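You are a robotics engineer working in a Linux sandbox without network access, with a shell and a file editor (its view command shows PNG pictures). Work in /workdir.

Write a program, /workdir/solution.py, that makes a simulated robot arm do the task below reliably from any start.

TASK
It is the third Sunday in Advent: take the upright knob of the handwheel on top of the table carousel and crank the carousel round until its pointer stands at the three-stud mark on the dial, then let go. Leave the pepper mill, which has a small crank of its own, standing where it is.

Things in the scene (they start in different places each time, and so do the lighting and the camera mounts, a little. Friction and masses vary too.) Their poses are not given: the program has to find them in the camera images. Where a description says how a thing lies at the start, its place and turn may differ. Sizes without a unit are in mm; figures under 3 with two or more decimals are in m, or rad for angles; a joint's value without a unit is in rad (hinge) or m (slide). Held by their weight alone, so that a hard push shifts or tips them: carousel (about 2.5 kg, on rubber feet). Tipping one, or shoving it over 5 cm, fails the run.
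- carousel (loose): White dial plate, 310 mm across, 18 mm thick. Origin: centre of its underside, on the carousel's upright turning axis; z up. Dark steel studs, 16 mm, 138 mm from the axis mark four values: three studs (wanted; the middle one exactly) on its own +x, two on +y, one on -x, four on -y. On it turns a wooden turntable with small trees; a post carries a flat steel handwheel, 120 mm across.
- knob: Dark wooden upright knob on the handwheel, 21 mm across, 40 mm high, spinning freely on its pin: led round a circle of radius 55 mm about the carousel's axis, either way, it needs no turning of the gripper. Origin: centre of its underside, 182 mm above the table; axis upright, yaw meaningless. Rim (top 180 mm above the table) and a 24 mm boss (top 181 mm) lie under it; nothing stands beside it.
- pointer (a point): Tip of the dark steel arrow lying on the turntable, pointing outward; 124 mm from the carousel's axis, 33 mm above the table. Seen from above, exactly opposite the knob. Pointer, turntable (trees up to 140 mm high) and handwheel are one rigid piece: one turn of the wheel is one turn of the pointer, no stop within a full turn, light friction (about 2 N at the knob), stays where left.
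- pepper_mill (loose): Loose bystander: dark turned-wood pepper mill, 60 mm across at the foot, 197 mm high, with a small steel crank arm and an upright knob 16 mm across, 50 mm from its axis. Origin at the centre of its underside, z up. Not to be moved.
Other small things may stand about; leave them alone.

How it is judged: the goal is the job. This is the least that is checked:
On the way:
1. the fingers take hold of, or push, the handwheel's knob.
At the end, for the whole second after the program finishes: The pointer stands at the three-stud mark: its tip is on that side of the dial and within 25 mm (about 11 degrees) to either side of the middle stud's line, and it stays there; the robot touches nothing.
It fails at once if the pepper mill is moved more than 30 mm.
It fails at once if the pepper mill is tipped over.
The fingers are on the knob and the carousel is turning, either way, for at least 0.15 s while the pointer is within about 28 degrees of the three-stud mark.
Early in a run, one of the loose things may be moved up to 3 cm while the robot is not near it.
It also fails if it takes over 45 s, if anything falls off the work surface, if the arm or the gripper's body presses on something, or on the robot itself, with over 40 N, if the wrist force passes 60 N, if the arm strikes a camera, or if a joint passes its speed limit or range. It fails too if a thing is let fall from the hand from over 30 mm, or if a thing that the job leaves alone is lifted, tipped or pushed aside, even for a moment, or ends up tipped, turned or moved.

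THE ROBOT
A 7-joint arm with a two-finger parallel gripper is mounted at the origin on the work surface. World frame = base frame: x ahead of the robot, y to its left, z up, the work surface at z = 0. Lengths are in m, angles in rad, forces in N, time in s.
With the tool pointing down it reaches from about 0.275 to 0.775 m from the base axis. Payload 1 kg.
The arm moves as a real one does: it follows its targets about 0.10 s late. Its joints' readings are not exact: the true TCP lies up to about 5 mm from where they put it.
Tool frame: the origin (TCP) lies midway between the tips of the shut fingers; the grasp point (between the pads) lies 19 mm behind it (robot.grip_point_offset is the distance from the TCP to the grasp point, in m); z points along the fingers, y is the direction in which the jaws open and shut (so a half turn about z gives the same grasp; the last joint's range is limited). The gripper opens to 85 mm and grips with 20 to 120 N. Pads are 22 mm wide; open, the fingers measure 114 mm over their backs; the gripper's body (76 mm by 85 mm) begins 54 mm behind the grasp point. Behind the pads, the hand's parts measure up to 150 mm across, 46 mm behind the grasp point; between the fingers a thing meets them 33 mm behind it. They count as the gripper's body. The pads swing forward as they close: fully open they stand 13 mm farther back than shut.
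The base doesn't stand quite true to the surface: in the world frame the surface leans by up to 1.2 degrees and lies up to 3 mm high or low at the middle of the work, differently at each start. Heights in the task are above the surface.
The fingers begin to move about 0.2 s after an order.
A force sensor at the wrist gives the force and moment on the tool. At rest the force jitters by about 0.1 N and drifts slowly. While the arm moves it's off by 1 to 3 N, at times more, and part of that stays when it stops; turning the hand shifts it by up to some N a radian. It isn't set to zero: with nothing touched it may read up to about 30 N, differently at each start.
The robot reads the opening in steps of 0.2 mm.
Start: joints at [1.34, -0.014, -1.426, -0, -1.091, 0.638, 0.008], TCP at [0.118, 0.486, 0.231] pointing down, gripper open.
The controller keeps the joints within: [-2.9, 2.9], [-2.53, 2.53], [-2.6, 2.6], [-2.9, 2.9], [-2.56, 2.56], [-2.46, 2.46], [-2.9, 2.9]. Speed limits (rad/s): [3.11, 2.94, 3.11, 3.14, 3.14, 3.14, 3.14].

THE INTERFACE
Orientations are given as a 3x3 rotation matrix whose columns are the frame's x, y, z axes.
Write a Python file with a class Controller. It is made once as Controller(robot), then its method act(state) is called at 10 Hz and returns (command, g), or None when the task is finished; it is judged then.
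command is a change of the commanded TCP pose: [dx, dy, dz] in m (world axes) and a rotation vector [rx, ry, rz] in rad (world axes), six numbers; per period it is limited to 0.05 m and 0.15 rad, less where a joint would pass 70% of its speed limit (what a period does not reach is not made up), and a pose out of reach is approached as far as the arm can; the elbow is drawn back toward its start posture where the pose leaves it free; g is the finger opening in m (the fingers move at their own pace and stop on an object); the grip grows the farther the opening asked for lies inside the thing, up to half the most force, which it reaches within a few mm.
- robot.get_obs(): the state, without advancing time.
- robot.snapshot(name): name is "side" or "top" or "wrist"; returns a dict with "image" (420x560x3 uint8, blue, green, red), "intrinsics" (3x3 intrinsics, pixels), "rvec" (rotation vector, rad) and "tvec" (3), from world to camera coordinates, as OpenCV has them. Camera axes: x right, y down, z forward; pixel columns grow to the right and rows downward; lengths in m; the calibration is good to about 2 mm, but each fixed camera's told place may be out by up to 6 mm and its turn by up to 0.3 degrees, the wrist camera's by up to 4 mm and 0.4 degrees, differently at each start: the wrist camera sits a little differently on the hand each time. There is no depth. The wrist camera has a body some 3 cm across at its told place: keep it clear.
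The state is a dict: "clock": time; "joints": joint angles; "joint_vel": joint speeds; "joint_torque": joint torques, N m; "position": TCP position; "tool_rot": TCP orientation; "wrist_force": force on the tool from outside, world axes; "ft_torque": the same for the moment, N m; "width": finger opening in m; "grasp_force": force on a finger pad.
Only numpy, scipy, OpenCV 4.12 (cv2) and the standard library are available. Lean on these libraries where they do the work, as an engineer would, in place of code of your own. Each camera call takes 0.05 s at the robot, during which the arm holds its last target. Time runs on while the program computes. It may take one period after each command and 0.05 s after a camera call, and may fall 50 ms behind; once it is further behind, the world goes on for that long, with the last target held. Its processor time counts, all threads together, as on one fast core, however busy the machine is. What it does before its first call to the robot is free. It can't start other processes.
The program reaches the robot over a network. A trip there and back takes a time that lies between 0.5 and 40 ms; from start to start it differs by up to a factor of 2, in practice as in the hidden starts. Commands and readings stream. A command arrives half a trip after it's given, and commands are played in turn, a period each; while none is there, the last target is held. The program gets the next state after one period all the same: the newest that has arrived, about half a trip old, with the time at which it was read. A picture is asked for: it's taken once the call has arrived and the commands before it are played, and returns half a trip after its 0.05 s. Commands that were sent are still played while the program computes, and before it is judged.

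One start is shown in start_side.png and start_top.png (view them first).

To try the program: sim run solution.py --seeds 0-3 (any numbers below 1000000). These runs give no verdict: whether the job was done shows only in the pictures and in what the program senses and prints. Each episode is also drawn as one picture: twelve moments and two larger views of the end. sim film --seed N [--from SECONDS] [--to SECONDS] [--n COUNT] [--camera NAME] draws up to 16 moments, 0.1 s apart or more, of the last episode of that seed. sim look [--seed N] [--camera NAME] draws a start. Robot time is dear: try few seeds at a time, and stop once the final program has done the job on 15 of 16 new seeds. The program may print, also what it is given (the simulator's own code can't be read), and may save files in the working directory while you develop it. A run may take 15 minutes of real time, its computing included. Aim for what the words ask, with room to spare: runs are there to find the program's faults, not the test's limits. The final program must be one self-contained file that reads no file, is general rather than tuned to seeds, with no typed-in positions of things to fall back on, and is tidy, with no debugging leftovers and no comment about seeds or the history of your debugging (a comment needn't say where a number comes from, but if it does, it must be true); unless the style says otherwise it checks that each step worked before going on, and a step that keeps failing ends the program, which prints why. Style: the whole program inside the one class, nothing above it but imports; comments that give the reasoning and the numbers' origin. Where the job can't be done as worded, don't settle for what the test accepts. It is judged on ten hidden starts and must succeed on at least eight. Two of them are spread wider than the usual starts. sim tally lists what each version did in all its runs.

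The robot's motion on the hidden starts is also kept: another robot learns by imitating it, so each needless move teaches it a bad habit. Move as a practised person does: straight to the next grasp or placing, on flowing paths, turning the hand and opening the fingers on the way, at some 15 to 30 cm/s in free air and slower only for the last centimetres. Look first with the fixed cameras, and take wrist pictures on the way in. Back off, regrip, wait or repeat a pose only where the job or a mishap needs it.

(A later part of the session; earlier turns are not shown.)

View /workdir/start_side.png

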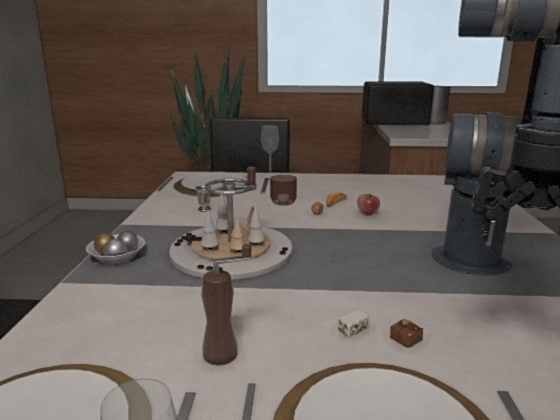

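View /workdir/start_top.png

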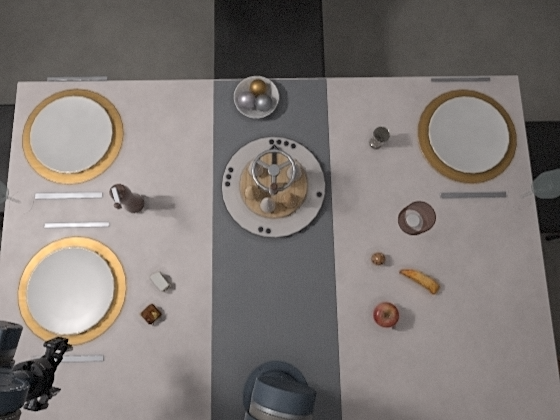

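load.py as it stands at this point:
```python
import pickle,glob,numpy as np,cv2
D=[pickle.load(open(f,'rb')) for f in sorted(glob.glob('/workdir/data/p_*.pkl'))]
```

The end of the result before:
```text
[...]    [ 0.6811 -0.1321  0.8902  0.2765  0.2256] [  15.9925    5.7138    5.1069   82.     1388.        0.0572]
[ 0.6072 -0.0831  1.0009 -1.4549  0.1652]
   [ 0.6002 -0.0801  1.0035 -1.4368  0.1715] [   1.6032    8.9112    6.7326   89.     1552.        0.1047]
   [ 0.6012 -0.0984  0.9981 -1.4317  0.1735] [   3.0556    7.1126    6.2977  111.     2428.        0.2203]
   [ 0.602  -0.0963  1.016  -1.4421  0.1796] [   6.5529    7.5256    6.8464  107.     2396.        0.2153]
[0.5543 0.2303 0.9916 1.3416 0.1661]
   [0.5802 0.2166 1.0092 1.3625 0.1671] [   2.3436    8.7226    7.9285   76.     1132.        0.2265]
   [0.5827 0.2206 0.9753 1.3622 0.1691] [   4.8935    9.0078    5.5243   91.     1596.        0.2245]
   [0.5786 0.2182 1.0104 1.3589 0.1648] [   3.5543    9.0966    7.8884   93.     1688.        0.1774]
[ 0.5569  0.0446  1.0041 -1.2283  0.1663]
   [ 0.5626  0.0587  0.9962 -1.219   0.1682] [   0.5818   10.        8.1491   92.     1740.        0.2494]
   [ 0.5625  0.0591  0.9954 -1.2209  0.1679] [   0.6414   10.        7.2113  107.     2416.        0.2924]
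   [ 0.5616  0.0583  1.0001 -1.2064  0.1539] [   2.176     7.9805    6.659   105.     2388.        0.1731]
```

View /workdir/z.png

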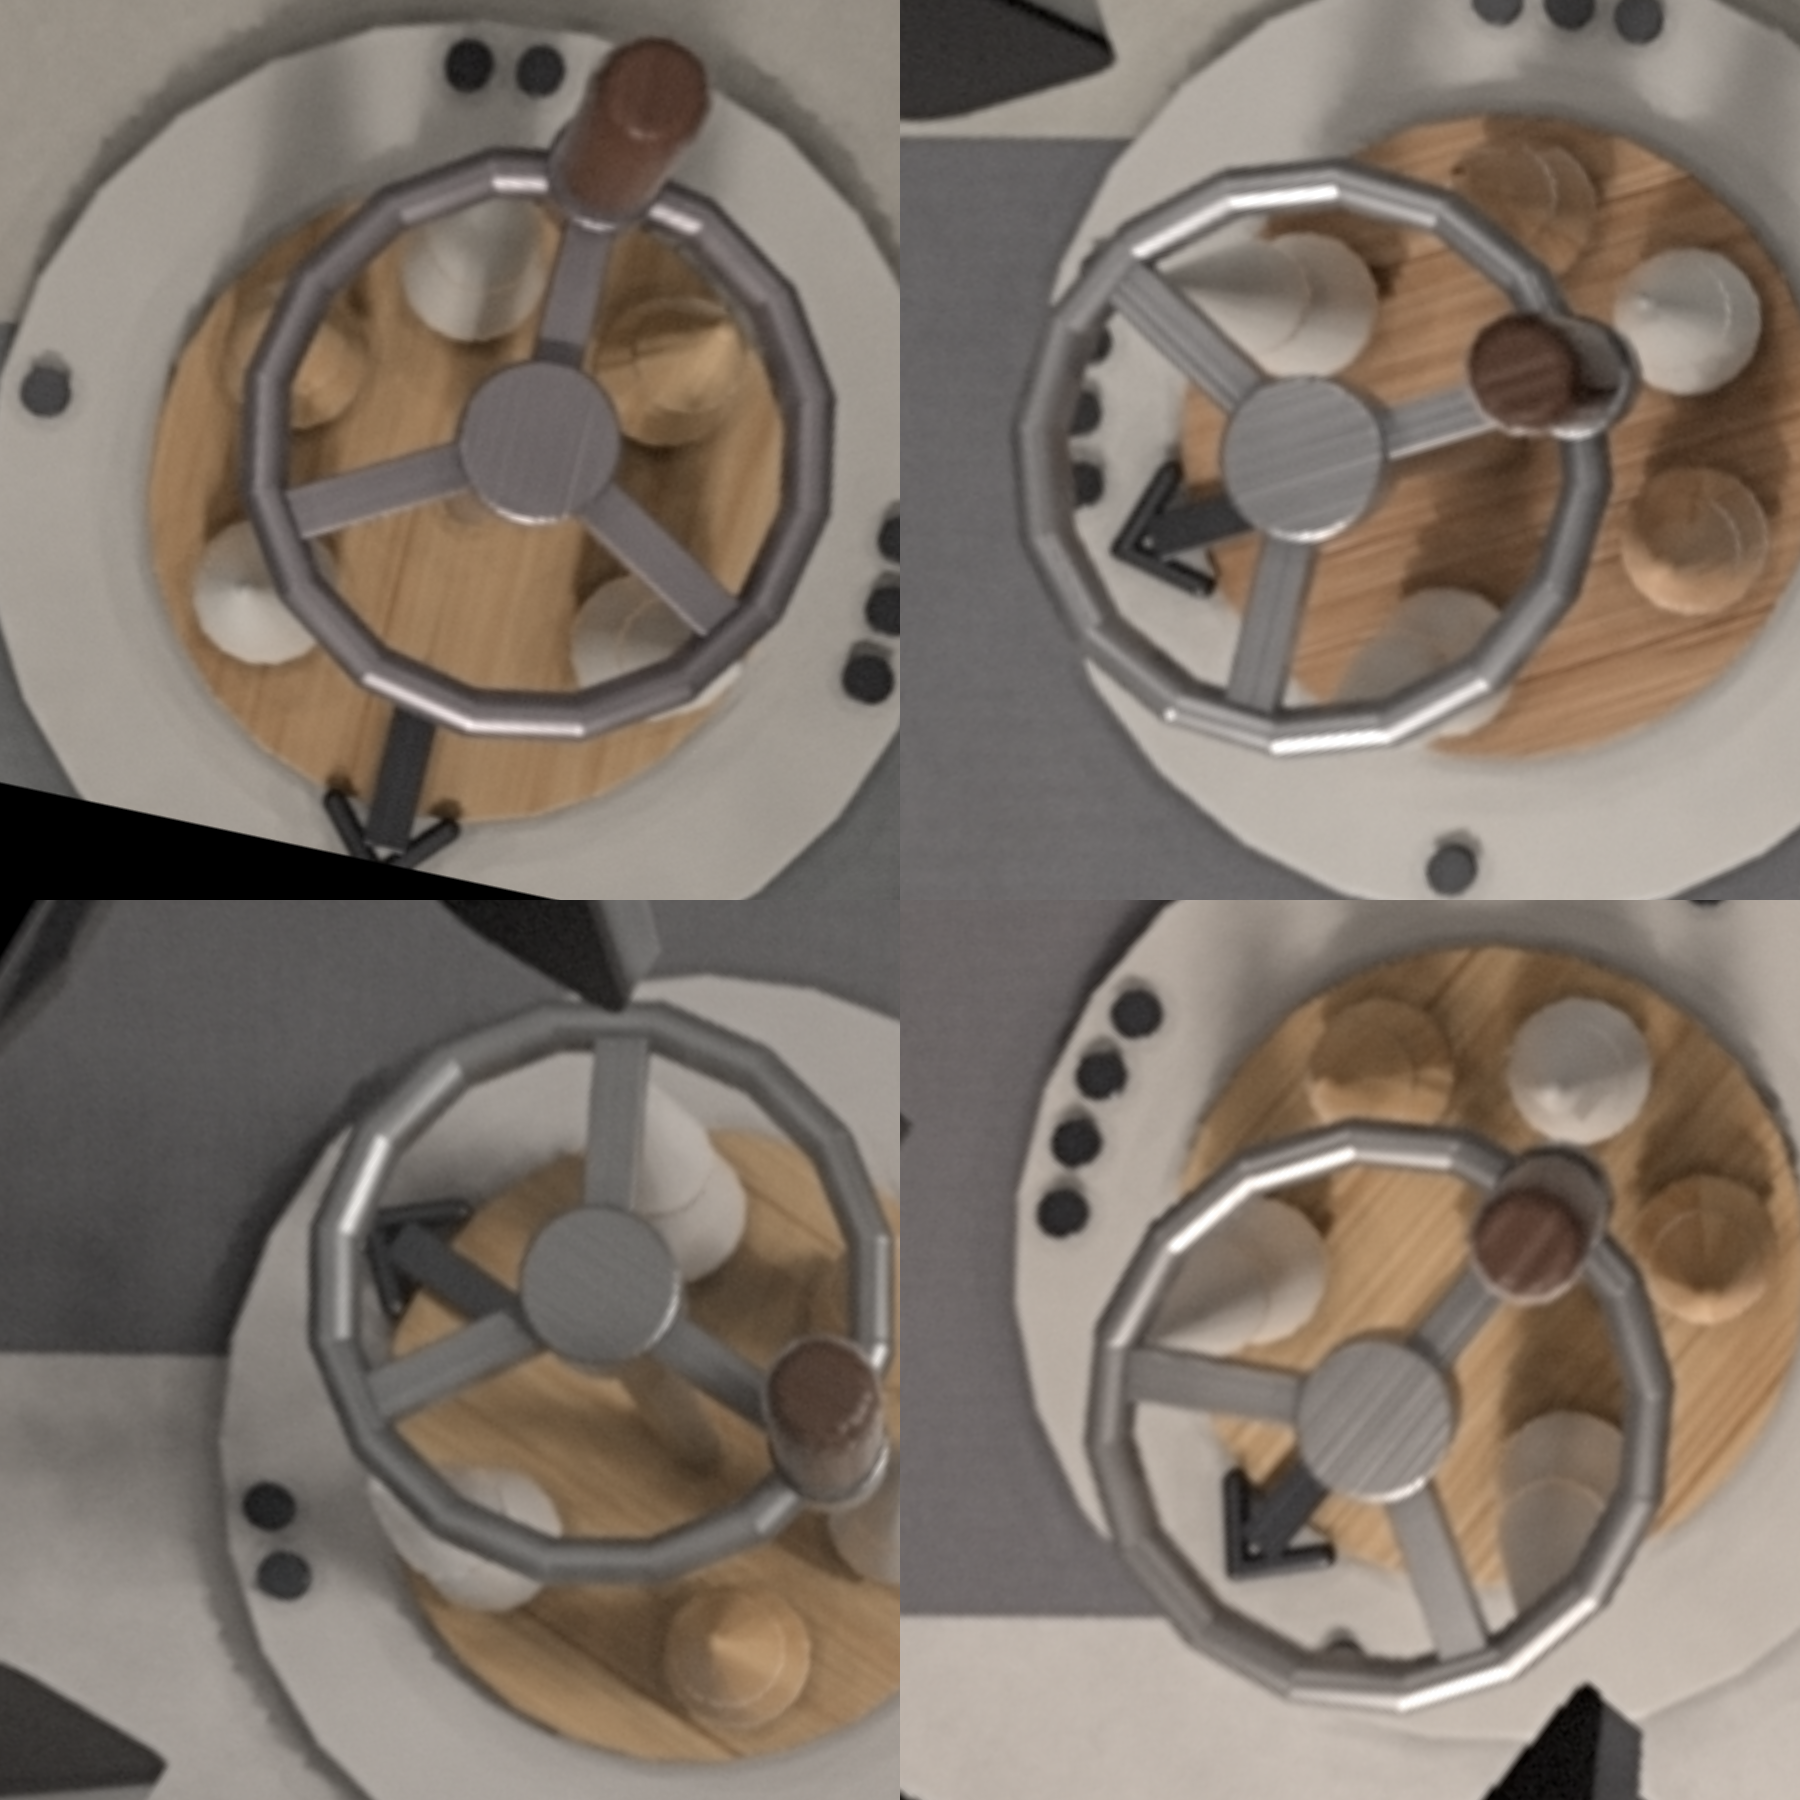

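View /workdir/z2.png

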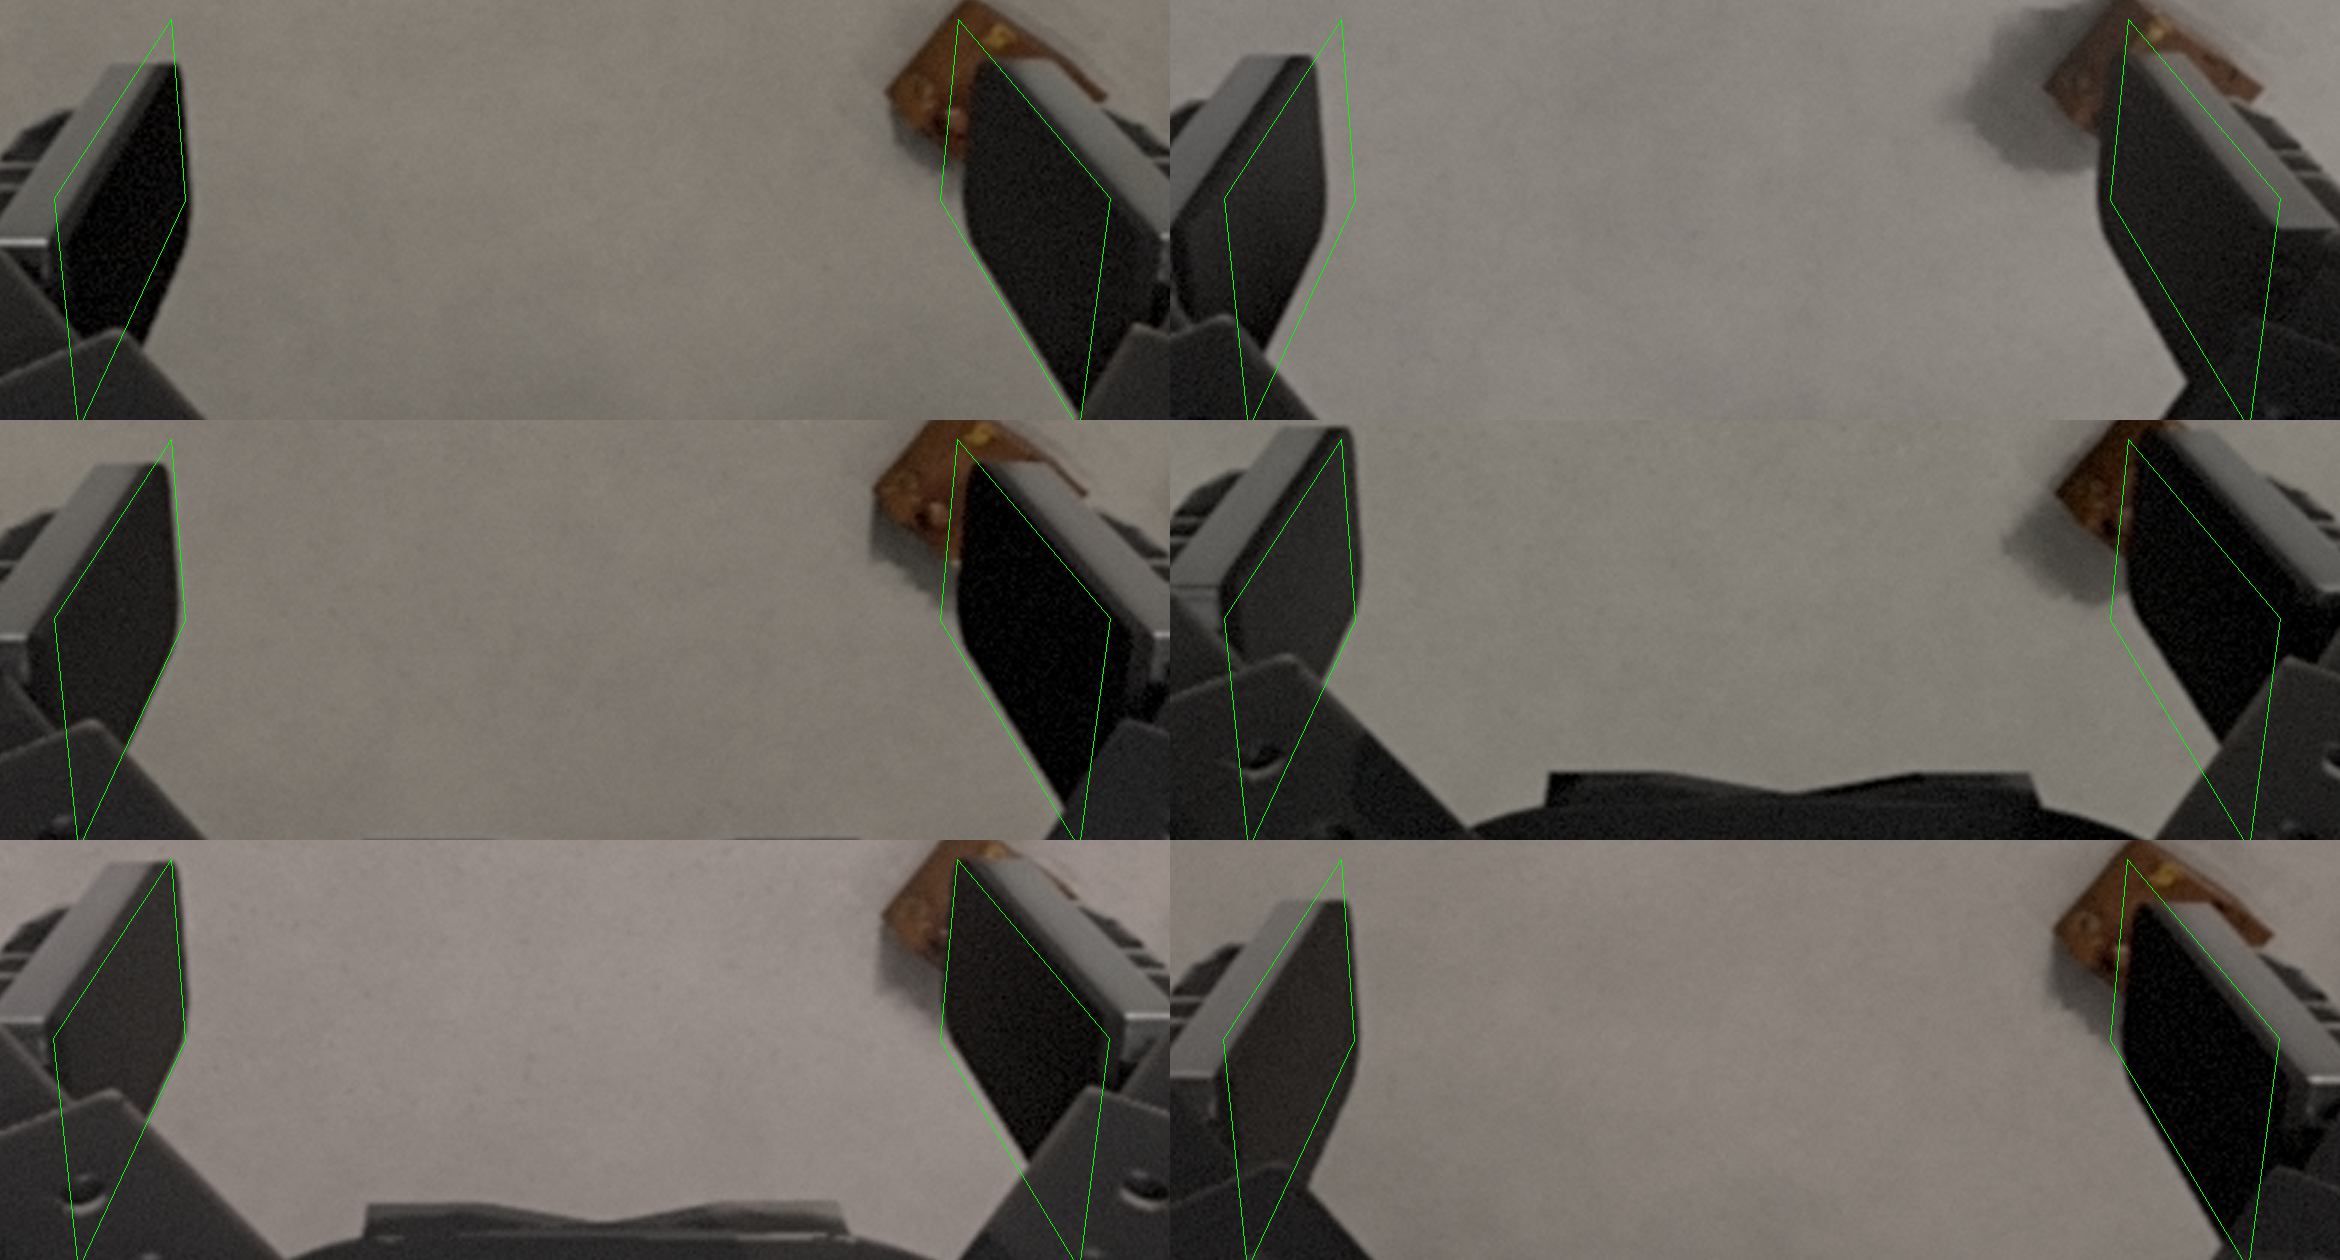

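```bash
cd /workdir; cat > solution.py <<'E'
import cv2
import numpy as np
from scipy import ndimage
from scipy.spatial.transform import Rotation


class Controller:
    """Cranks the table carousel by its knob until the pointer stands at the three studs.

    1. The top camera finds the dial by its ten studs, and the knob's bearing on it.
    2. The hand travels to the knob in one arc. Wrist pictures on the way in find the dial
       again (it may have been moved) and measure the handwheel.
    3. The fingers grip the knob and lead it round the axis, giving way to sideways load.
    4. The hand lets go and rises, and a last wrist picture checks the result.

    Places and directions in the horizontal plane are complex numbers, x + iy.
    Lengths are in m, angles in rad, forces in N.
    """

    PERIOD = 0.1

    # Sizes from the task's description; heights are above the table.
    STUD_RADIUS = 0.138
    POINTER_Z = 0.033
    CRANK_RADIUS = 0.055
    KNOB_FOOT_Z = 0.182
    KNOB_TOP_Z = 0.222
    KNOB_WIDTH = 0.021
    OPEN = 0.085
    REACH = 0.775

    # Sizes measured in camera pictures.
    STUD_PITCH = 0.1663     # angle between neighbouring studs of one mark
    STUD_Z = 0.023
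    RIM_Z = 0.175           # the rim is a 16-gon of round bar with one corner under the knob
    RIM_BAR = 0.005         # the bar's radius
    SPOKE_Z = 0.178         # three spokes, one of them leading to the knob
    SPOKE_HALF_WIDTH = 0.0055
    HUB_Z = 0.182
    HUB_RADIUS = 0.016

    # From this TCP height the wrist camera sees the whole dial, and the fingers pass 10 cm
    # over the pepper mill (197 mm), so the path need not go round it.
    TRAVEL_Z = 0.30
    # Until the wheel is measured the TCP stays above the knob by more than all height errors.
    HOVER_Z = KNOB_TOP_Z + 0.025
    # The fingertips stay 12 mm over the knob's foot, which leaves 28 mm of it in the pads.
    GRIP_Z = KNOB_FOOT_Z + 0.012
    NARROW = 0.045          # 12 mm of play on each side of the knob, and little left to close
    SQUEEZE = 0.019         # 2 mm inside the knob: ample grip for a 2 N load

    # The carousel weighs 25 N and the knob is 0.2 m up, so some 15 N sideways could tip it.
    FORCE_LIMIT = 12.0
    FORCE_NOISE = 2.0       # the sensor is off by 1 to 3 N in motion: don't give way to that
    GIVE = 0.00015          # m per period and N; low, as the arm answers 0.1 s late

    TOLERANCE = np.radians(5)   # under half of the 11 degrees allowed
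    ATTEMPTS = 3

    def __init__(self, robot):
        self.robot = robot
        self.state = None
        self.job = self._job()

        # The commanded pose: the tool points down and its x axis has the bearing `yaw`.
        self.xy = self.z = self.yaw = None
        self.opening = self.OPEN

        # What is known of the carousel.
        self.axis = None        # place of the axis, at the wheel's height once that is measured
        self.table_z = 0.0      # height of the table under it
        self.mark = None        # bearing of the middle one of the three studs
        self.knob = None        # bearing of the knob
        self.mount_error = np.zeros(3)      # of the wrist camera, in its own axes

        self.studs = self.STUD_RADIUS * np.exp(1j * np.array([
            side * np.pi / 2 + (i - (count - 1) / 2) * self.STUD_PITCH
            for side, count in enumerate((3, 2, 1, 4)) for i in range(count)]))
        self.outline = self._wheel_outline()

    def act(self, state):
        self.state = state
        return next(self.job, None)

    # ------------------------------------------------------------------ the job

    def _job(self):
        """Yields one command per period. Each step returns None, or why it failed."""
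        position, rot = self.state["position"], self.state["tool_rot"]
        self.xy, self.z = complex(*position[:2]), position[2]
        self.yaw = np.arctan2(rot[1, 0], rot[0, 0])

        if not any(self._survey() for _ in range(self.ATTEMPTS)):
            print("Giving up: the top camera does not show the dial's studs.")
            return
        self._calibrate_mount()

        for _ in range(self.ATTEMPTS):
            fault = ((yield from self._approach())
                     or (yield from self._grip())
                     or (yield from self._crank()))
            yield from self._let_go()
            fault = fault or self._check_result()
            if not fault:
                print(f"Done: the pointer is {np.degrees(self._turn_left()):+.1f} degrees "
                      "from the three-stud mark.")
                return
            print(f"Attempt failed: {fault}.")
        print(f"Giving up after {self.ATTEMPTS} attempts: {fault}.")

    def _approach(self):
        """One flowing move up, across and down round the knob, corrected by wrist pictures."""
        across, down, spin = 0j, 0.0, 0.0       # speeds
        glimpsed = measured = False
        misses = 0
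        unloaded = None
        for _ in range(100):
            gap = abs(self._knob_place() - self.xy)
            if not glimpsed and gap < 0.07:
                # Early enough to bend the path toward a carousel that has been moved.
                glimpsed = True
                if gap > 0.02:
                    self._refind_dial(self._picture("wrist"))
            elif not measured and gap < 0.008 and abs(self._grip_yaw() - self.yaw) < 0.15:
                measured = self._measure()
                unloaded = self.state["wrist_force"]
                misses += not measured
                if misses > 5:
                    return "the wrist camera does not show the dial and the handwheel"

            way = self._knob_place() - self.xy
            swing = self._grip_yaw() - self.yaw
            grip_z = self.table_z + self.GRIP_Z
            if abs(way) > 0.06 or abs(swing) > 0.5 or misses and not measured:
                height = self.TRAVEL_Z
            elif measured and abs(way) < 0.01:
                height = grip_z
            else:
                height = self.HOVER_Z

            if measured:
                if self._load(unloaded) > self.FORCE_LIMIT:
                    return "the hand met something on its way down"
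                self.opening = self.NARROW
                # The fingers start 0.2 s late, so they are ordered shut just before arrival.
                if abs(way) < 0.001 and self.z - grip_z < 0.012:
                    self.opening = self.SQUEEZE
                    if abs(way) < 1e-5 and abs(self.z - grip_z) < 1e-5:
                        return None

            # The hand's turn is spread over the way, to end a little before it does.
            time_left = max((abs(way) - 0.05) / 0.3, 0.3)
            spin = self._steer(spin, swing, min(abs(swing) / time_left + 0.1, 1.2), 2.5)
            across = self._steer(across, way, 0.3, 0.5)
            down = self._steer(down, height - self.z, 0.08 if height > self.z else 0.16, 0.3)
            yield self._command(self.xy + across * self.PERIOD, self.z + down * self.PERIOD,
                                self.yaw + spin * self.PERIOD)
        return "the hand did not arrive at the knob"

    def _grip(self):
        """Waits for the closing fingers and checks that they have the knob."""
        for _ in range(12):
            if self._holds_knob():
                return None
            yield self._command(self.xy, self.z, self.yaw)
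        return f"the fingers closed to {1000 * self.state['width']:.0f} mm, not on the knob"

    def _crank(self):
        """Leads the knob round the axis. It spins on its pin, so the hand keeps its yaw."""
        # The jaws closed along the circle, where the wheel gives way: nothing loads the hand yet.
        unloaded = self.state["wrist_force"]
        goal = self.knob + self._choose_turn()
        rate, z = 0.0, self.z
        # Two more periods at the end let the lagging arm arrive before it is checked.
        resting = 0
        while resting < 1:
            if not self._holds_knob():
                return "the knob slipped from the fingers"
            if self._load(unloaded) > self.FORCE_LIMIT:
                return "the wheel resists too much"

            # A load along the spoke means that the axis is not quite where it was seen, and an
            # upward one that the table leans. The path gives way to both.
            force = self.state["wrist_force"] - unloaded
            spoke = complex(*self.state["position"][:2]) - self.axis
            spoke /= abs(spoke)
            self.axis += spoke * self._give((complex(*force[:2]) / spoke).real)
            z += self._give(force[2])

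            # 2 rad/s is 11 cm/s at the knob.
            rate = self._steer(rate, goal - self.knob, 2.0, 4.0)
            self.knob += rate * self.PERIOD
            resting += abs(goal - self.knob) < 1e-6
            yield self._command(self._knob_place(), z, self.yaw)
        return None

    def _let_go(self):
        """Opens the fingers and, once they are off the knob, rises straight up."""
        self.opening = self.OPEN
        for _ in range(10):
            if self.state["width"] > self.KNOB_WIDTH + 0.004:
                break
            yield self._command(self.xy, self.z, self.yaw)
        speed = 0.0
        while abs(self.TRAVEL_Z - self.z) > 1e-5:
            speed = self._steer(speed, self.TRAVEL_Z - self.z, 0.2, 0.5)
            yield self._command(self.xy, self.z + speed * self.PERIOD, self.yaw)

    def _check_result(self):
        if not any(self._measure() for _ in range(self.ATTEMPTS)):
            return "the wrist camera cannot confirm where the pointer stands"
        if abs(self._turn_left()) > self.TOLERANCE:
            return f"the pointer is {np.degrees(self._turn_left()):+.0f} degrees from the mark"
        return None

    # ------------------------------------------------------------------ motion

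    def _command(self, xy, z, yaw):
        """The command that takes the commanded pose to the one given."""
        step = xy - self.xy
        command = np.array([step.real, step.imag, z - self.z, 0.0, 0.0, yaw - self.yaw])
        self.xy, self.z, self.yaw = xy, z, yaw
        return command, self.opening

    def _steer(self, speed, gap, top_speed, accel):
        """The next speed (real or complex) on a ramped move that comes to rest after `gap`."""
        notch = accel * self.PERIOD
        distance = abs(gap)
        braking = np.sqrt(notch ** 2 / 4 + 2 * accel * distance) - notch / 2
        wanted = gap / max(distance, 1e-12) * min(top_speed, braking, distance / self.PERIOD)
        # Braking may be twice as hard as planned, in case a picture brings the goal nearer.
        limit = notch if abs(wanted) > abs(speed) else 2 * notch
        change = wanted - speed
        return speed + change * min(1.0, limit / max(abs(change), 1e-12))

    def _give(self, force):
        return self.GIVE * (force - np.clip(force, -self.FORCE_NOISE, self.FORCE_NOISE))

    def _load(self, unloaded):
        return np.linalg.norm(self.state["wrist_force"] - unloaded)

    def _holds_knob(self):
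        return abs(self.state["width"] - self.KNOB_WIDTH) < 0.004 and self.state["grasp_force"] > 3

    def _knob_place(self):
        return self.axis + self.CRANK_RADIUS * np.exp(1j * self.knob)

    def _turn_left(self):
        """The short turn that brings the pointer, which is opposite the knob, to the mark."""
        return self._wrap(self.mark + np.pi - self.knob)

    def _choose_turn(self):
        """The short way round, unless only the long way stays well within the arm's reach."""
        short = self._turn_left()
        for turn in (short, short - np.copysign(2 * np.pi, short)):
            path = self.axis + self.CRANK_RADIUS * np.exp(1j * (self.knob + np.linspace(0, turn)))
            if abs(path).max() < self.REACH - 0.015:
                return turn
        return short

    def _grip_yaw(self):
        """The yaw at which the jaws close along the knob's circle.

        An error then turns the wheel a little, or leaves the knob off the pads' middle, but
        never pushes the carousel. Of the two such yaws, half a turn apart, the one nearer the
        hand's own is taken, as long as it keeps the last joint (range 2.9 rad) within 2 rad.
        """
        outward = np.angle(self.axis)
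        nearer = self.yaw + self._wrap(2 * (self.knob - self.yaw)) / 2
        if abs(nearer - outward) > 2.0:
            nearer -= np.copysign(np.pi, nearer - outward)
        return nearer

    @staticmethod
    def _wrap(angle):
        return (angle + np.pi) % (2 * np.pi) - np.pi

    # ------------------------------------------------------------------ looking

    def _survey(self):
        """Finds the dial and the knob's bearing anywhere ahead of the robot, from the top."""
        view = self._picture("top")
        dial = self._find_dial(view, 0.55 + 0j, 0.5, 0.0025, least=8)
        if dial is None:
            return False
        # From 1.3 m away the dial's size tells its height worse than the known table does.
        self.axis, self.mark, _ = dial
        bearings = np.radians(np.arange(360))
        self.knob = bearings[self._knob_evidence(view, bearings).argmax()]
        return True

    def _refind_dial(self, view):
        """Updates the dial's pose from a wrist picture; the knob is carried along with it."""
        dial = self._find_dial(view, self.axis, 0.22, 0.002, least=5, expected_mark=self.mark)
        if dial is None:
            return False
        centre, mark, scale = dial
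        # A dial that looks too large on the assumed plane lies nearer the camera than that.
        eye, eye_z = complex(*view["eye"][:2]), view["eye"][2]
        self.axis = eye + (centre - eye) / scale
        self.table_z = eye_z - (eye_z - self.table_z - self.STUD_Z) / scale - self.STUD_Z
        self.knob += self._wrap(mark - self.mark)
        self.mark = mark
        return True

    def _measure(self):
        """Measures dial and handwheel in one wrist picture; False if either isn't found."""
        view = self._picture("wrist")
        return self._refind_dial(view) and self._fit_wheel(view)

    def _picture(self, name):
        """A picture with its projection matrix. In log colours, contrast is the same in shade."""
        shot = self.robot.snapshot(name)
        rot = Rotation.from_rotvec(np.ravel(shot["rvec"])).as_matrix()
        shift = np.ravel(shot["tvec"]) + (self.mount_error if name == "wrist" else 0)
        return {"colour": cv2.log(shot["image"].astype(np.float32) + 10),
                "projection": shot["intrinsics"] @ np.c_[rot, shift],
                "rot": rot, "eye": -rot.T @ shift}

    @staticmethod
    def _sample(view, xy, z):
        """The colours seen at a 2-D array of world points; beyond the picture, its border's."""
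        u, v, w = (p[0] * xy.real + p[1] * xy.imag + (p[2] * z + p[3]) for p in view["projection"])
        return cv2.remap(view["colour"], np.float32(u / w), np.float32(v / w), cv2.INTER_LINEAR,
                         borderMode=cv2.BORDER_REPLICATE)

    def _find_dial(self, view, middle, half, cell, least, expected_mark=None):
        """Searches a square for at least `least` studs: (centre, mark's bearing, scale) or None."""
        # Redrawn as seen from straight above, every stud is a dark 16 mm disc.
        corner = middle - half * (1 + 1j)
        size = int(2 * half / cell)
        to_world = np.array([[cell, 0, corner.real], [0, cell, corner.imag],
                             [0, 0, self.table_z + self.STUD_Z], [0, 0, 1]])
        plan = cv2.warpPerspective(cv2.transform(view["colour"], np.full((1, 3), 1 / 3)),
                                   view["projection"] @ to_world, (size, size),
                                   flags=cv2.INTER_LINEAR | cv2.WARP_INVERSE_MAP)
        disc = cv2.getStructuringElement(cv2.MORPH_ELLIPSE, (int(0.022 / cell) | 1,) * 2)
        dark = cv2.morphologyEx(plan, cv2.MORPH_BLACKHAT, disc)
        blob = cv2.GaussianBlur(dark, (0, 0), 0.004 / cell) - cv2.GaussianBlur(dark, (0, 0), 0.008 / cell)

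        # The strongest peaks, each placed to a fraction of a cell by a parabola.
        peak = (blob == cv2.dilate(blob, np.ones((5, 5)))) & (blob > 0.06)
        v, u = np.array(np.nonzero(peak[1:-1, 1:-1])) + 1
        strongest = np.argsort(-blob[v, u])[:int(400 * half)]
        v, u = v[strongest], u[strongest]
        du, dv = ((after - before) / (2 * (2 * blob[v, u] - after - before) + 1e-9)
                  for before, after in ((blob[v, u - 1], blob[v, u + 1]), (blob[v - 1, u], blob[v + 1, u])))
        spots = corner + cell * (u + du + 1j * (v + dv))

        # Any two spots as far apart as two studs of different marks suggest a pose of the dial.
        a, b = np.nonzero(abs(self.studs[:, None] - self.studs) > 0.1)
        i, j = np.nonzero(np.triu(abs(abs(spots[:, None] - spots) - 0.21) < 0.075))
        seen, known = spots[j] - spots[i], self.studs[b] - self.studs[a]
        m, n = np.nonzero(abs(abs(seen)[:, None] - abs(known)) < 0.004)
        turn = np.exp(1j * np.angle(seen[m] / known[n]))
        centre = spots[i[m]] + seen[m] / 2 - turn * (self.studs[a[n]] + known[n] / 2)
        if expected_mark is not None:
            # Part of the dial could be taken for another mark: keep to the pose seen before.
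            near = (abs(centre - middle) < 0.06) & (abs(turn - np.exp(1j * expected_mark)) < 0.5)
            turn, centre = turn[near], centre[near]
        if not len(turn):
            return None
        cells = (centre[:, None] + turn[:, None] * self.studs - corner) / cell
        response = ndimage.map_coordinates(blob, [cells.imag, cells.real], order=0)
        # The cap keeps one very dark thing from outvoting several pale studs.
        best = np.minimum(response, 0.2).sum(axis=1).argmax()

        # Least squares over the studs that are there; half-hidden ones drop out as outliers.
        centre, turn = centre[best], turn[best]
        for tolerance in (0.005, 0.003, 0.002):
            distance = abs((centre + turn * self.studs)[:, None] - spots)
            found = distance.min(axis=1) < tolerance
            if found.sum() < least:
                return None
            design = np.c_[np.ones(found.sum()), self.studs[found]]
            centre, turn = np.linalg.lstsq(design, spots[distance.argmin(axis=1)[found]], rcond=None)[0]
        if abs(abs(turn) - 1) > 0.04:
            return None
        return centre, np.angle(turn), abs(turn)

    def _knob_evidence(self, view, bearings):
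        """How well each bearing fits a dark brown knob there and the arrow opposite.

        Either alone can mislead: the wheel may hide the arrow, and glare may bleach it.
        """
        def mean_colour(points, z):
            places = self.axis + np.exp(1j * bearings)[:, None] * np.array(points)
            return self._sample(view, places, self.table_z + z).mean(axis=1)

        # The arrow's shaft is 12 mm wide and starts 60 mm from the axis; it is darker and
        # greyer than the wood beside it, and its head is darker than the dial.
        shaft = mean_colour([-0.066, -0.074, -0.082, -0.090], self.POINTER_Z)
        wood = mean_colour([r + s for r in (-0.070, -0.082) for s in (0.014j, -0.014j)], self.POINTER_Z)
        head = mean_colour([-0.108, -0.117, -0.108 + 0.009j, -0.108 - 0.009j], self.POINTER_Z)
        dial = mean_colour([-0.122 + 0.016j, -0.122 - 0.016j], self.POINTER_Z)
        darker = (wood - shaft + dial - head).mean(axis=1) / 2
        greyer = (wood - shaft) @ [-1, 0, 1]

        # The knob is darker than most of what lies behind its circle, and redder than steel.
        top = self.CRANK_RADIUS + 0.006 * np.exp(2j * np.pi * np.arange(6) / 6)
        knob = mean_colour(top, self.KNOB_TOP_Z - 0.005)
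        dark = np.median(knob.mean(axis=1)) - knob.mean(axis=1)
        red = np.clip(knob @ [0, -1, 1] / 0.15, 0, 1)
        return darker + greyer + dark * red

    def _wheel_outline(self):
        """Points on the edges of rim, hub and spokes, with the knob along +x: (xy, z, normal)."""
        edges = []
        corners = self.CRANK_RADIUS * np.exp(2j * np.pi * np.arange(17) / 16)
        for start, end in zip(corners[1:15], corners[2:16]):    # the knob hides the other two bars
            normal = (start + end) / abs(start + end)
            edges += [(start + (end - start) * t + side * self.RIM_BAR * normal, self.RIM_Z, normal)
                      for t in (0.25, 0.75) for side in (-1, 1)]
        for normal in np.exp(2j * np.pi * np.arange(24) / 24):
            edges.append((self.HUB_RADIUS * normal, self.HUB_Z, normal))
        for along in np.exp(2j * np.pi * np.arange(3) / 3):
            edges += [(along * (r + 1j * side * self.SPOKE_HALF_WIDTH), self.SPOKE_Z, 1j * along)
                      for r in np.linspace(0.020, 0.044, 8) for side in (-1, 1)]
        return [np.array(column) for column in zip(*edges)]

    def _fit_wheel(self, view):
        """Fits the wheel's outline to the picture's edges, for its axis, height and bearing.

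        The dial alone is not enough: on a leaning table the axis is up to 4 mm elsewhere at the
        wheel's height, and each degree of error in the bearing bends the crank's path by 1 mm.
        """
        points, heights, normals = self.outline

        def best_of(shifts, rises, bearings, blur):
            shift, rise, bearing = (g.reshape(-1, 1) for g in np.meshgrid(shifts, rises, bearings))
            # Rises go along the line of sight, so that they change only the wheel's size.
            shift = shift + rise * sight
            turn = np.exp(1j * bearing)
            xy, z = axis + shift + turn * points, table_z + rise + heights
            step = (self._sample(view, xy + blur * turn * normals, z)
                    - self._sample(view, xy - blur * turn * normals, z))
            # Saturated, so that a few glints count for no more than ordinary edges.
            score = np.tanh(np.sqrt(np.einsum("ijk,ijk->ij", step, step)) / 0.5).mean(axis=1)
            k = score.argmax()
            return axis + shift[k, 0], table_z + rise[k, 0], bearing[k, 0], score[k]

        def square(count, cell):
            side = cell * np.arange(-count, count + 1)
            return (side[:, None] + 1j * side).ravel()

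        axis, table_z = self.axis, self.table_z
        sight = (complex(*view["eye"][:2]) - axis) / (view["eye"][2] - table_z - self.RIM_Z)
        steps = np.arange(-2, 3)
        axis, table_z, knob, _ = best_of(square(6, 0.0015), [0], [self.knob], 0.0015)
        # The spokes give the bearing up to a third of a turn; knob and arrow settle which third.
        axis, table_z, knob, _ = best_of([0j], [0], knob + np.radians(np.arange(-60, 60, 1.5)), 0.001)
        thirds = knob + 2 * np.pi * np.arange(3) / 3
        knob = thirds[self._knob_evidence(view, thirds).argmax()]
        for cell in (0.0008, 0.0004, 0.0002):
            axis, table_z, knob, _ = best_of(square(2, cell), [0], knob + 15 * cell * steps, 0.0007)
            axis, table_z, knob, score = best_of([0j], 2 * cell * steps, [knob], 0.0007)
        self.score = score
        if score < 0.3:
            return False
        self.axis, self.table_z, self.knob = axis, table_z, knob
        return True

    def _calibrate_mount(self):
        """Finds how the wrist camera really sits, from where it sees the open pads' edges.

        Its told place is up to 4 mm out; closing the jaws would turn the wheel by that much
        unnoticed. This is done at rest, where the picture and the state agree exactly.
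        """
        view = self._picture("wrist")
        # Tool frame: each pad's tip edge (13 mm back when open) and the side edge away from the
        # camera (pads are 22 mm wide). Just inside them lies dark pad, just outside the table.
        edges = np.array([(x, -0.013) for x in np.linspace(-0.007, 0.007, 8)]
                         + [(-0.011, z) for z in np.linspace(-0.033, -0.019, 8)])
        rot, half = self.state["tool_rot"], self.state["width"] / 2
        pads = np.array([(x, side * half, z) for x, z in edges for side in (-1, 1)])
        outward = np.outer(-np.sign(pads[:, 1]), rot[:, 1]) * 0.0003
        pads = self.state["position"] + pads @ rot.T

        error = np.zeros(3)
        for count, cell in ((6, 0.001), (3, 0.0003)):
            side = cell * np.arange(-count, count + 1)
            errors = error + np.stack(np.meshgrid(side, side, side), axis=-1).reshape(-1, 3)
            outside, inside = (self._sample(view, p[..., 0] + 1j * p[..., 1], p[..., 2]).mean(axis=2)
                               for p in (errors[:, None] + pads + outward, errors[:, None] + pads - outward))
            score = np.tanh(outside - inside).mean(axis=1)
            error = errors[score.argmax()]
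        self.score = score.max()
        if score.max() > 0.3:
            self.mount_error = view["rot"] @ error
E
cat > off.py <<'E'
from load import *
import time
from solution import Controller as C
np.set_printoptions(precision=1,suppress=True,linewidth=160)
class R:
    def snapshot(s,n): return s.d[n]
r=R()
for d in D:
    r.d=d; c=C(r); c.state=d['st']; t=time.process_time(); ok=c._survey(); t1=time.process_time(); c._calibrate_mount(); t2=time.process_time()
    b=np.radians(np.arange(360)); e=c._knob_evidence(c._picture('top'),b); far=abs(c._wrap(b-c.knob))>.4
    Rc=cv2.Rodrigues(d['wrist']['rvec'])[0]
    print(ok,np.round(c.axis,4),'%.0f %.2f/%.2f'%(np.degrees(c.knob),e.max(),e[far].max()),d['st']['tool_rot'].T@Rc.T@c.mount_error*1000,'%.2f  t %.3f %.3f'%(c.score,t1-t,t2-t1))
A=[pickle.load(open(f,'rb')) for f in sorted(glob.glob('data/a_*'))]
for a in A:
    c=C(r); r.d={'top':a[1][0][0]}; c._survey(); k=(c.axis,c.knob,c.mark); print(np.round(c.axis,4),np.degrees([c.mark,c.knob]))
    for s,st in a[1][1:]:
        c.axis,c.knob,c.mark=k; c.table_z=0; r.d={'wrist':s}; t=time.process_time(); v=c._picture('wrist')
        if not c._refind_dial(v): print('  none'); continue
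        o='  dial %s z %.1f mark %.1f'%(np.round(c.axis*1000,1),c.table_z*1000,np.degrees(c.mark))
        ok=c._fit_wheel(v); t=time.process_time()-t
        print(o,ok,'wheel %s z %.1f knob %.1f sc %.2f t %.3f'%(np.round(c.axis*1000,1),c.table_z*1000,np.degrees(c.knob),c.score,t),c._knob_evidence(v,c.knob+np.arange(3)*2.094))
E
OMP_NUM_THREADS=1 OPENBLAS_NUM_THREADS=1 python3 off.py
```

```text
True (0.6069-0.0831j) 343 1.56/1.10 [-1.4  1.4 -2.7] 0.70  t 0.018 0.011
True (0.554+0.2301j) 31 1.45/0.78 [-1.  -2.5 -2.3] 0.62  t 0.010 0.010
True (0.6504-0.116j) 282 1.66/0.45 [ 1.1  0.4 -2.9] 0.76  t 0.009 0.010
True (0.5305+0.163j) 224 1.48/0.33 [ 3.7  1.2 -0. ] 0.65  t 0.009 0.010
True (0.6321-0.0831j) 309 1.45/0.54 [1.4 0.4 0.9] 0.55  t 0.008 0.010
True (0.5566+0.0445j) 309 1.81/0.44 [-2.3  0.9 -1.6] 0.75  t 0.010 0.011
True (0.4764-0.1141j) 81 1.05/0.19 [ 0.6  1.2 -3.9] 0.58  t 0.008 0.011
True (0.5752+0.094j) 265 1.51/0.81 [ 0.8 -0.9 -2.7] 0.80  t 0.010 0.011
True (0.4682+0.0807j) 129 1.68/0.21 [-0.3 -1.3 -3. ] 0.79  t 0.009 0.010
True (0.6643+0.0666j) 94 1.94/0.61 [ 0.5  1.9 -3. ] 0.57  t 0.009 0.010
True (0.6003-0.1108j) 299 1.42/0.32 [-1.7 -2.4  0. ] 0.81  t 0.008 0.010
True (0.4414+0.2152j) 269 1.45/0.17 [ 2.   0.1 -4.3] 0.71  t 0.009 0.010
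True (0.5333+0.102j) 225 1.12/0.16 [ 0.5  2.2 -3.3] 0.62  t 0.009 0.010
True (0.5441-0.0047j) 200 1.71/0.32 [-2.5  1.3 -0.3] 0.74  t 0.010 0.010
True (0.499-0.0921j) 90 1.32/0.33 [-1.4  1.1 -2.3] 0.55  t 0.009 0.010
True (0.6463+0.1684j) 293 1.07/0.45 [ 1.2 -3.4 -4. ] 0.58  t 0.010 0.010
(0.6504-0.116j) [ 14. 282.]
  dial (671.9-118.6j) z -3.4 mark 14.2 False wheel (671.9-118.6j) z -3.4 knob 282.2 sc 0.26 t 0.008 [ 1.3  0.1 -0.1]
  dial (671.2-116.8j) z 3.3 mark 14.5 True wheel (667.9-116.8j) z 4.5 knob 282.8 sc 0.61 t 0.009 [ 1.9  0.1 -0.3]
  dial (671.8-116.9j) z 2.5 mark 14.3 True wheel (667.6-116.9j) z 4.1 knob 283.4 sc 0.63 t 0.010 [ 1.4 -0.2  0.3]
  none
  dial (671.8-116.8j) z 2.8 mark 14.3 True wheel (668-116.9j) z 5.6 knob 283.8 sc 0.68 t 0.009 [ 0.4 -0.1  0.3]
(0.6069-0.0831j) [-83.4 343. ]
  dial (601.5-80.2j) z 0.8 mark -82.6 False wheel (601.5-80.2j) z 0.8 knob 343.8 sc 0.24 t 0.007 [ 1.2 -0.1  0.2]
  dial (600.6-79.2j) z 1.9 mark -82.3 True wheel (599.2-82.3j) z 1.1 knob 344.4 sc 0.62 t 0.008 [1.4 0.1 0. ]
  dial (600.7-79.7j) z -1.1 mark -82.5 True wheel (596.9-81j) z -1.1 knob 344.1 sc 0.53 t 0.008 [ 0.9  0.1 -0. ]
  none
  dial (603.7-96.8j) z 2.4 mark -82.5 True wheel (603-98.9j) z 4.8 knob 464.0 sc 0.59 t 0.008 [ 0.1 -0.  -0.4]
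(0.554+0.2301j) [76.9 31. ]
  dial (557+227j) z -7.0 mark 77.9 True wheel (561.6+227.1j) z -1.4 knob 34.6 sc 0.52 t 0.009 [1.1 0.  0. ]
  dial (580.3+217.9j) z -3.8 mark 77.8 True wheel (584.8+217.8j) z -0.6 knob 34.0 sc 0.54 t 0.007 [ 0.7  0.  -0. ]
  dial (580.3+218j) z -1.7 mark 77.8 True wheel (584.7+218.3j) z 1.5 knob 34.8 sc 0.59 t 0.008 [ 0.8 -0.3  0.1]
  dial (580.3+218j) z -1.6 mark 77.7 True wheel (584.9+218.3j) z 2.4 knob 33.9 sc 0.54 t 0.007 [ 0.6 -0.2  0.2]
  dial (580.5+217.6j) z -1.6 mark 77.9 True wheel (584.7+218j) z 1.2 knob 33.7 sc 0.54 t 0.009 [ 0.6 -0.1  0.1]
(0.5566+0.0445j) [-70.4 309. ]
  dial (562.8+56.7j) z -1.7 mark -70.0 True wheel (562.2+54.6j) z -0.1 knob 334.0 sc 0.30 t 0.007 [0.1 0.2 0. ]
  dial (563.1+58.3j) z -0.9 mark -70.0 True wheel (562.6+57.1j) z 3.5 knob 310.9 sc 0.54 t 0.008 [ 2.  -0.  -0.1]
  dial (562.7+59.2j) z -1.5 mark -69.9 True wheel (561.6+57.1j) z 0.5 knob 309.3 sc 0.54 t 0.008 [ 1.2 -0.1 -0. ]
  dial (562.1+59.6j) z -2.9 mark -70.0 True wheel (562+57.2j) z 2.3 knob 428.5 sc 0.63 t 0.009 [ 0.3 -0.   0.3]
  dial (562.5+59.5j) z -3.0 mark -70.0 True wheel (561+58.7j) z 0.2 knob 548.4 sc 0.59 t 0.009 [ 0.2 -0.1  0. ]
```

```bash
cd /workdir; sim film --seed 0 --from 2.6 --to 4.1 --n 16 --camera side
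```

```bash
cd /workdir; sim tally; python3 -c "
import pickle,glob,numpy as np,cv2
A=[pickle.load(open(f,'rb')) for f in sorted(glob.glob('data/a_*'))]
for s,st in A[1][1]: print(st['clock'],st['position'],st['wrist_force'])"
```

```text
picture: /workdir/pics/part_0_0.png
```

```text
version 1, probe.py: 2 runs, on seeds 0-1; peak wrist force 0 N, highest fall 0 mm, largest shift of a thing to be left alone 0 mm
version 2, probe.py: 14 runs, on seeds 2-15; peak wrist force 0 N, highest fall 0 mm, largest shift of a thing to be left alone 0 mm
version 3, probe2.py: 4 runs, on seeds 0-3; peak wrist force 2 N, highest fall 0 mm, largest shift of a thing to be left alone 0 mm
The program as it stands hasn't run.
0.0 [0.11818334 0.48552523 0.23071415] [  4.63014914   9.02313497 -15.12165988]
2.0 [0.49575711 0.07326119 0.3132857 ] [  6.65002933   6.76488165 -14.36218384]
2.45 [ 0.58756382 -0.02557505  0.31385989] [  5.6573123    8.60521235 -15.60198936]
2.9083 [ 0.64639063 -0.08851823  0.29775594] [  6.20344376   7.07053154 -15.69884701]
3.3583 [ 0.65954361 -0.09883079  0.26194275] [  5.232633     7.22490499 -16.14039887]
4.0083 [ 0.659879   -0.09887107  0.24438575] [  4.97476637   8.75431241 -15.17072898]
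```

View /workdir/pics/part_0_0.png

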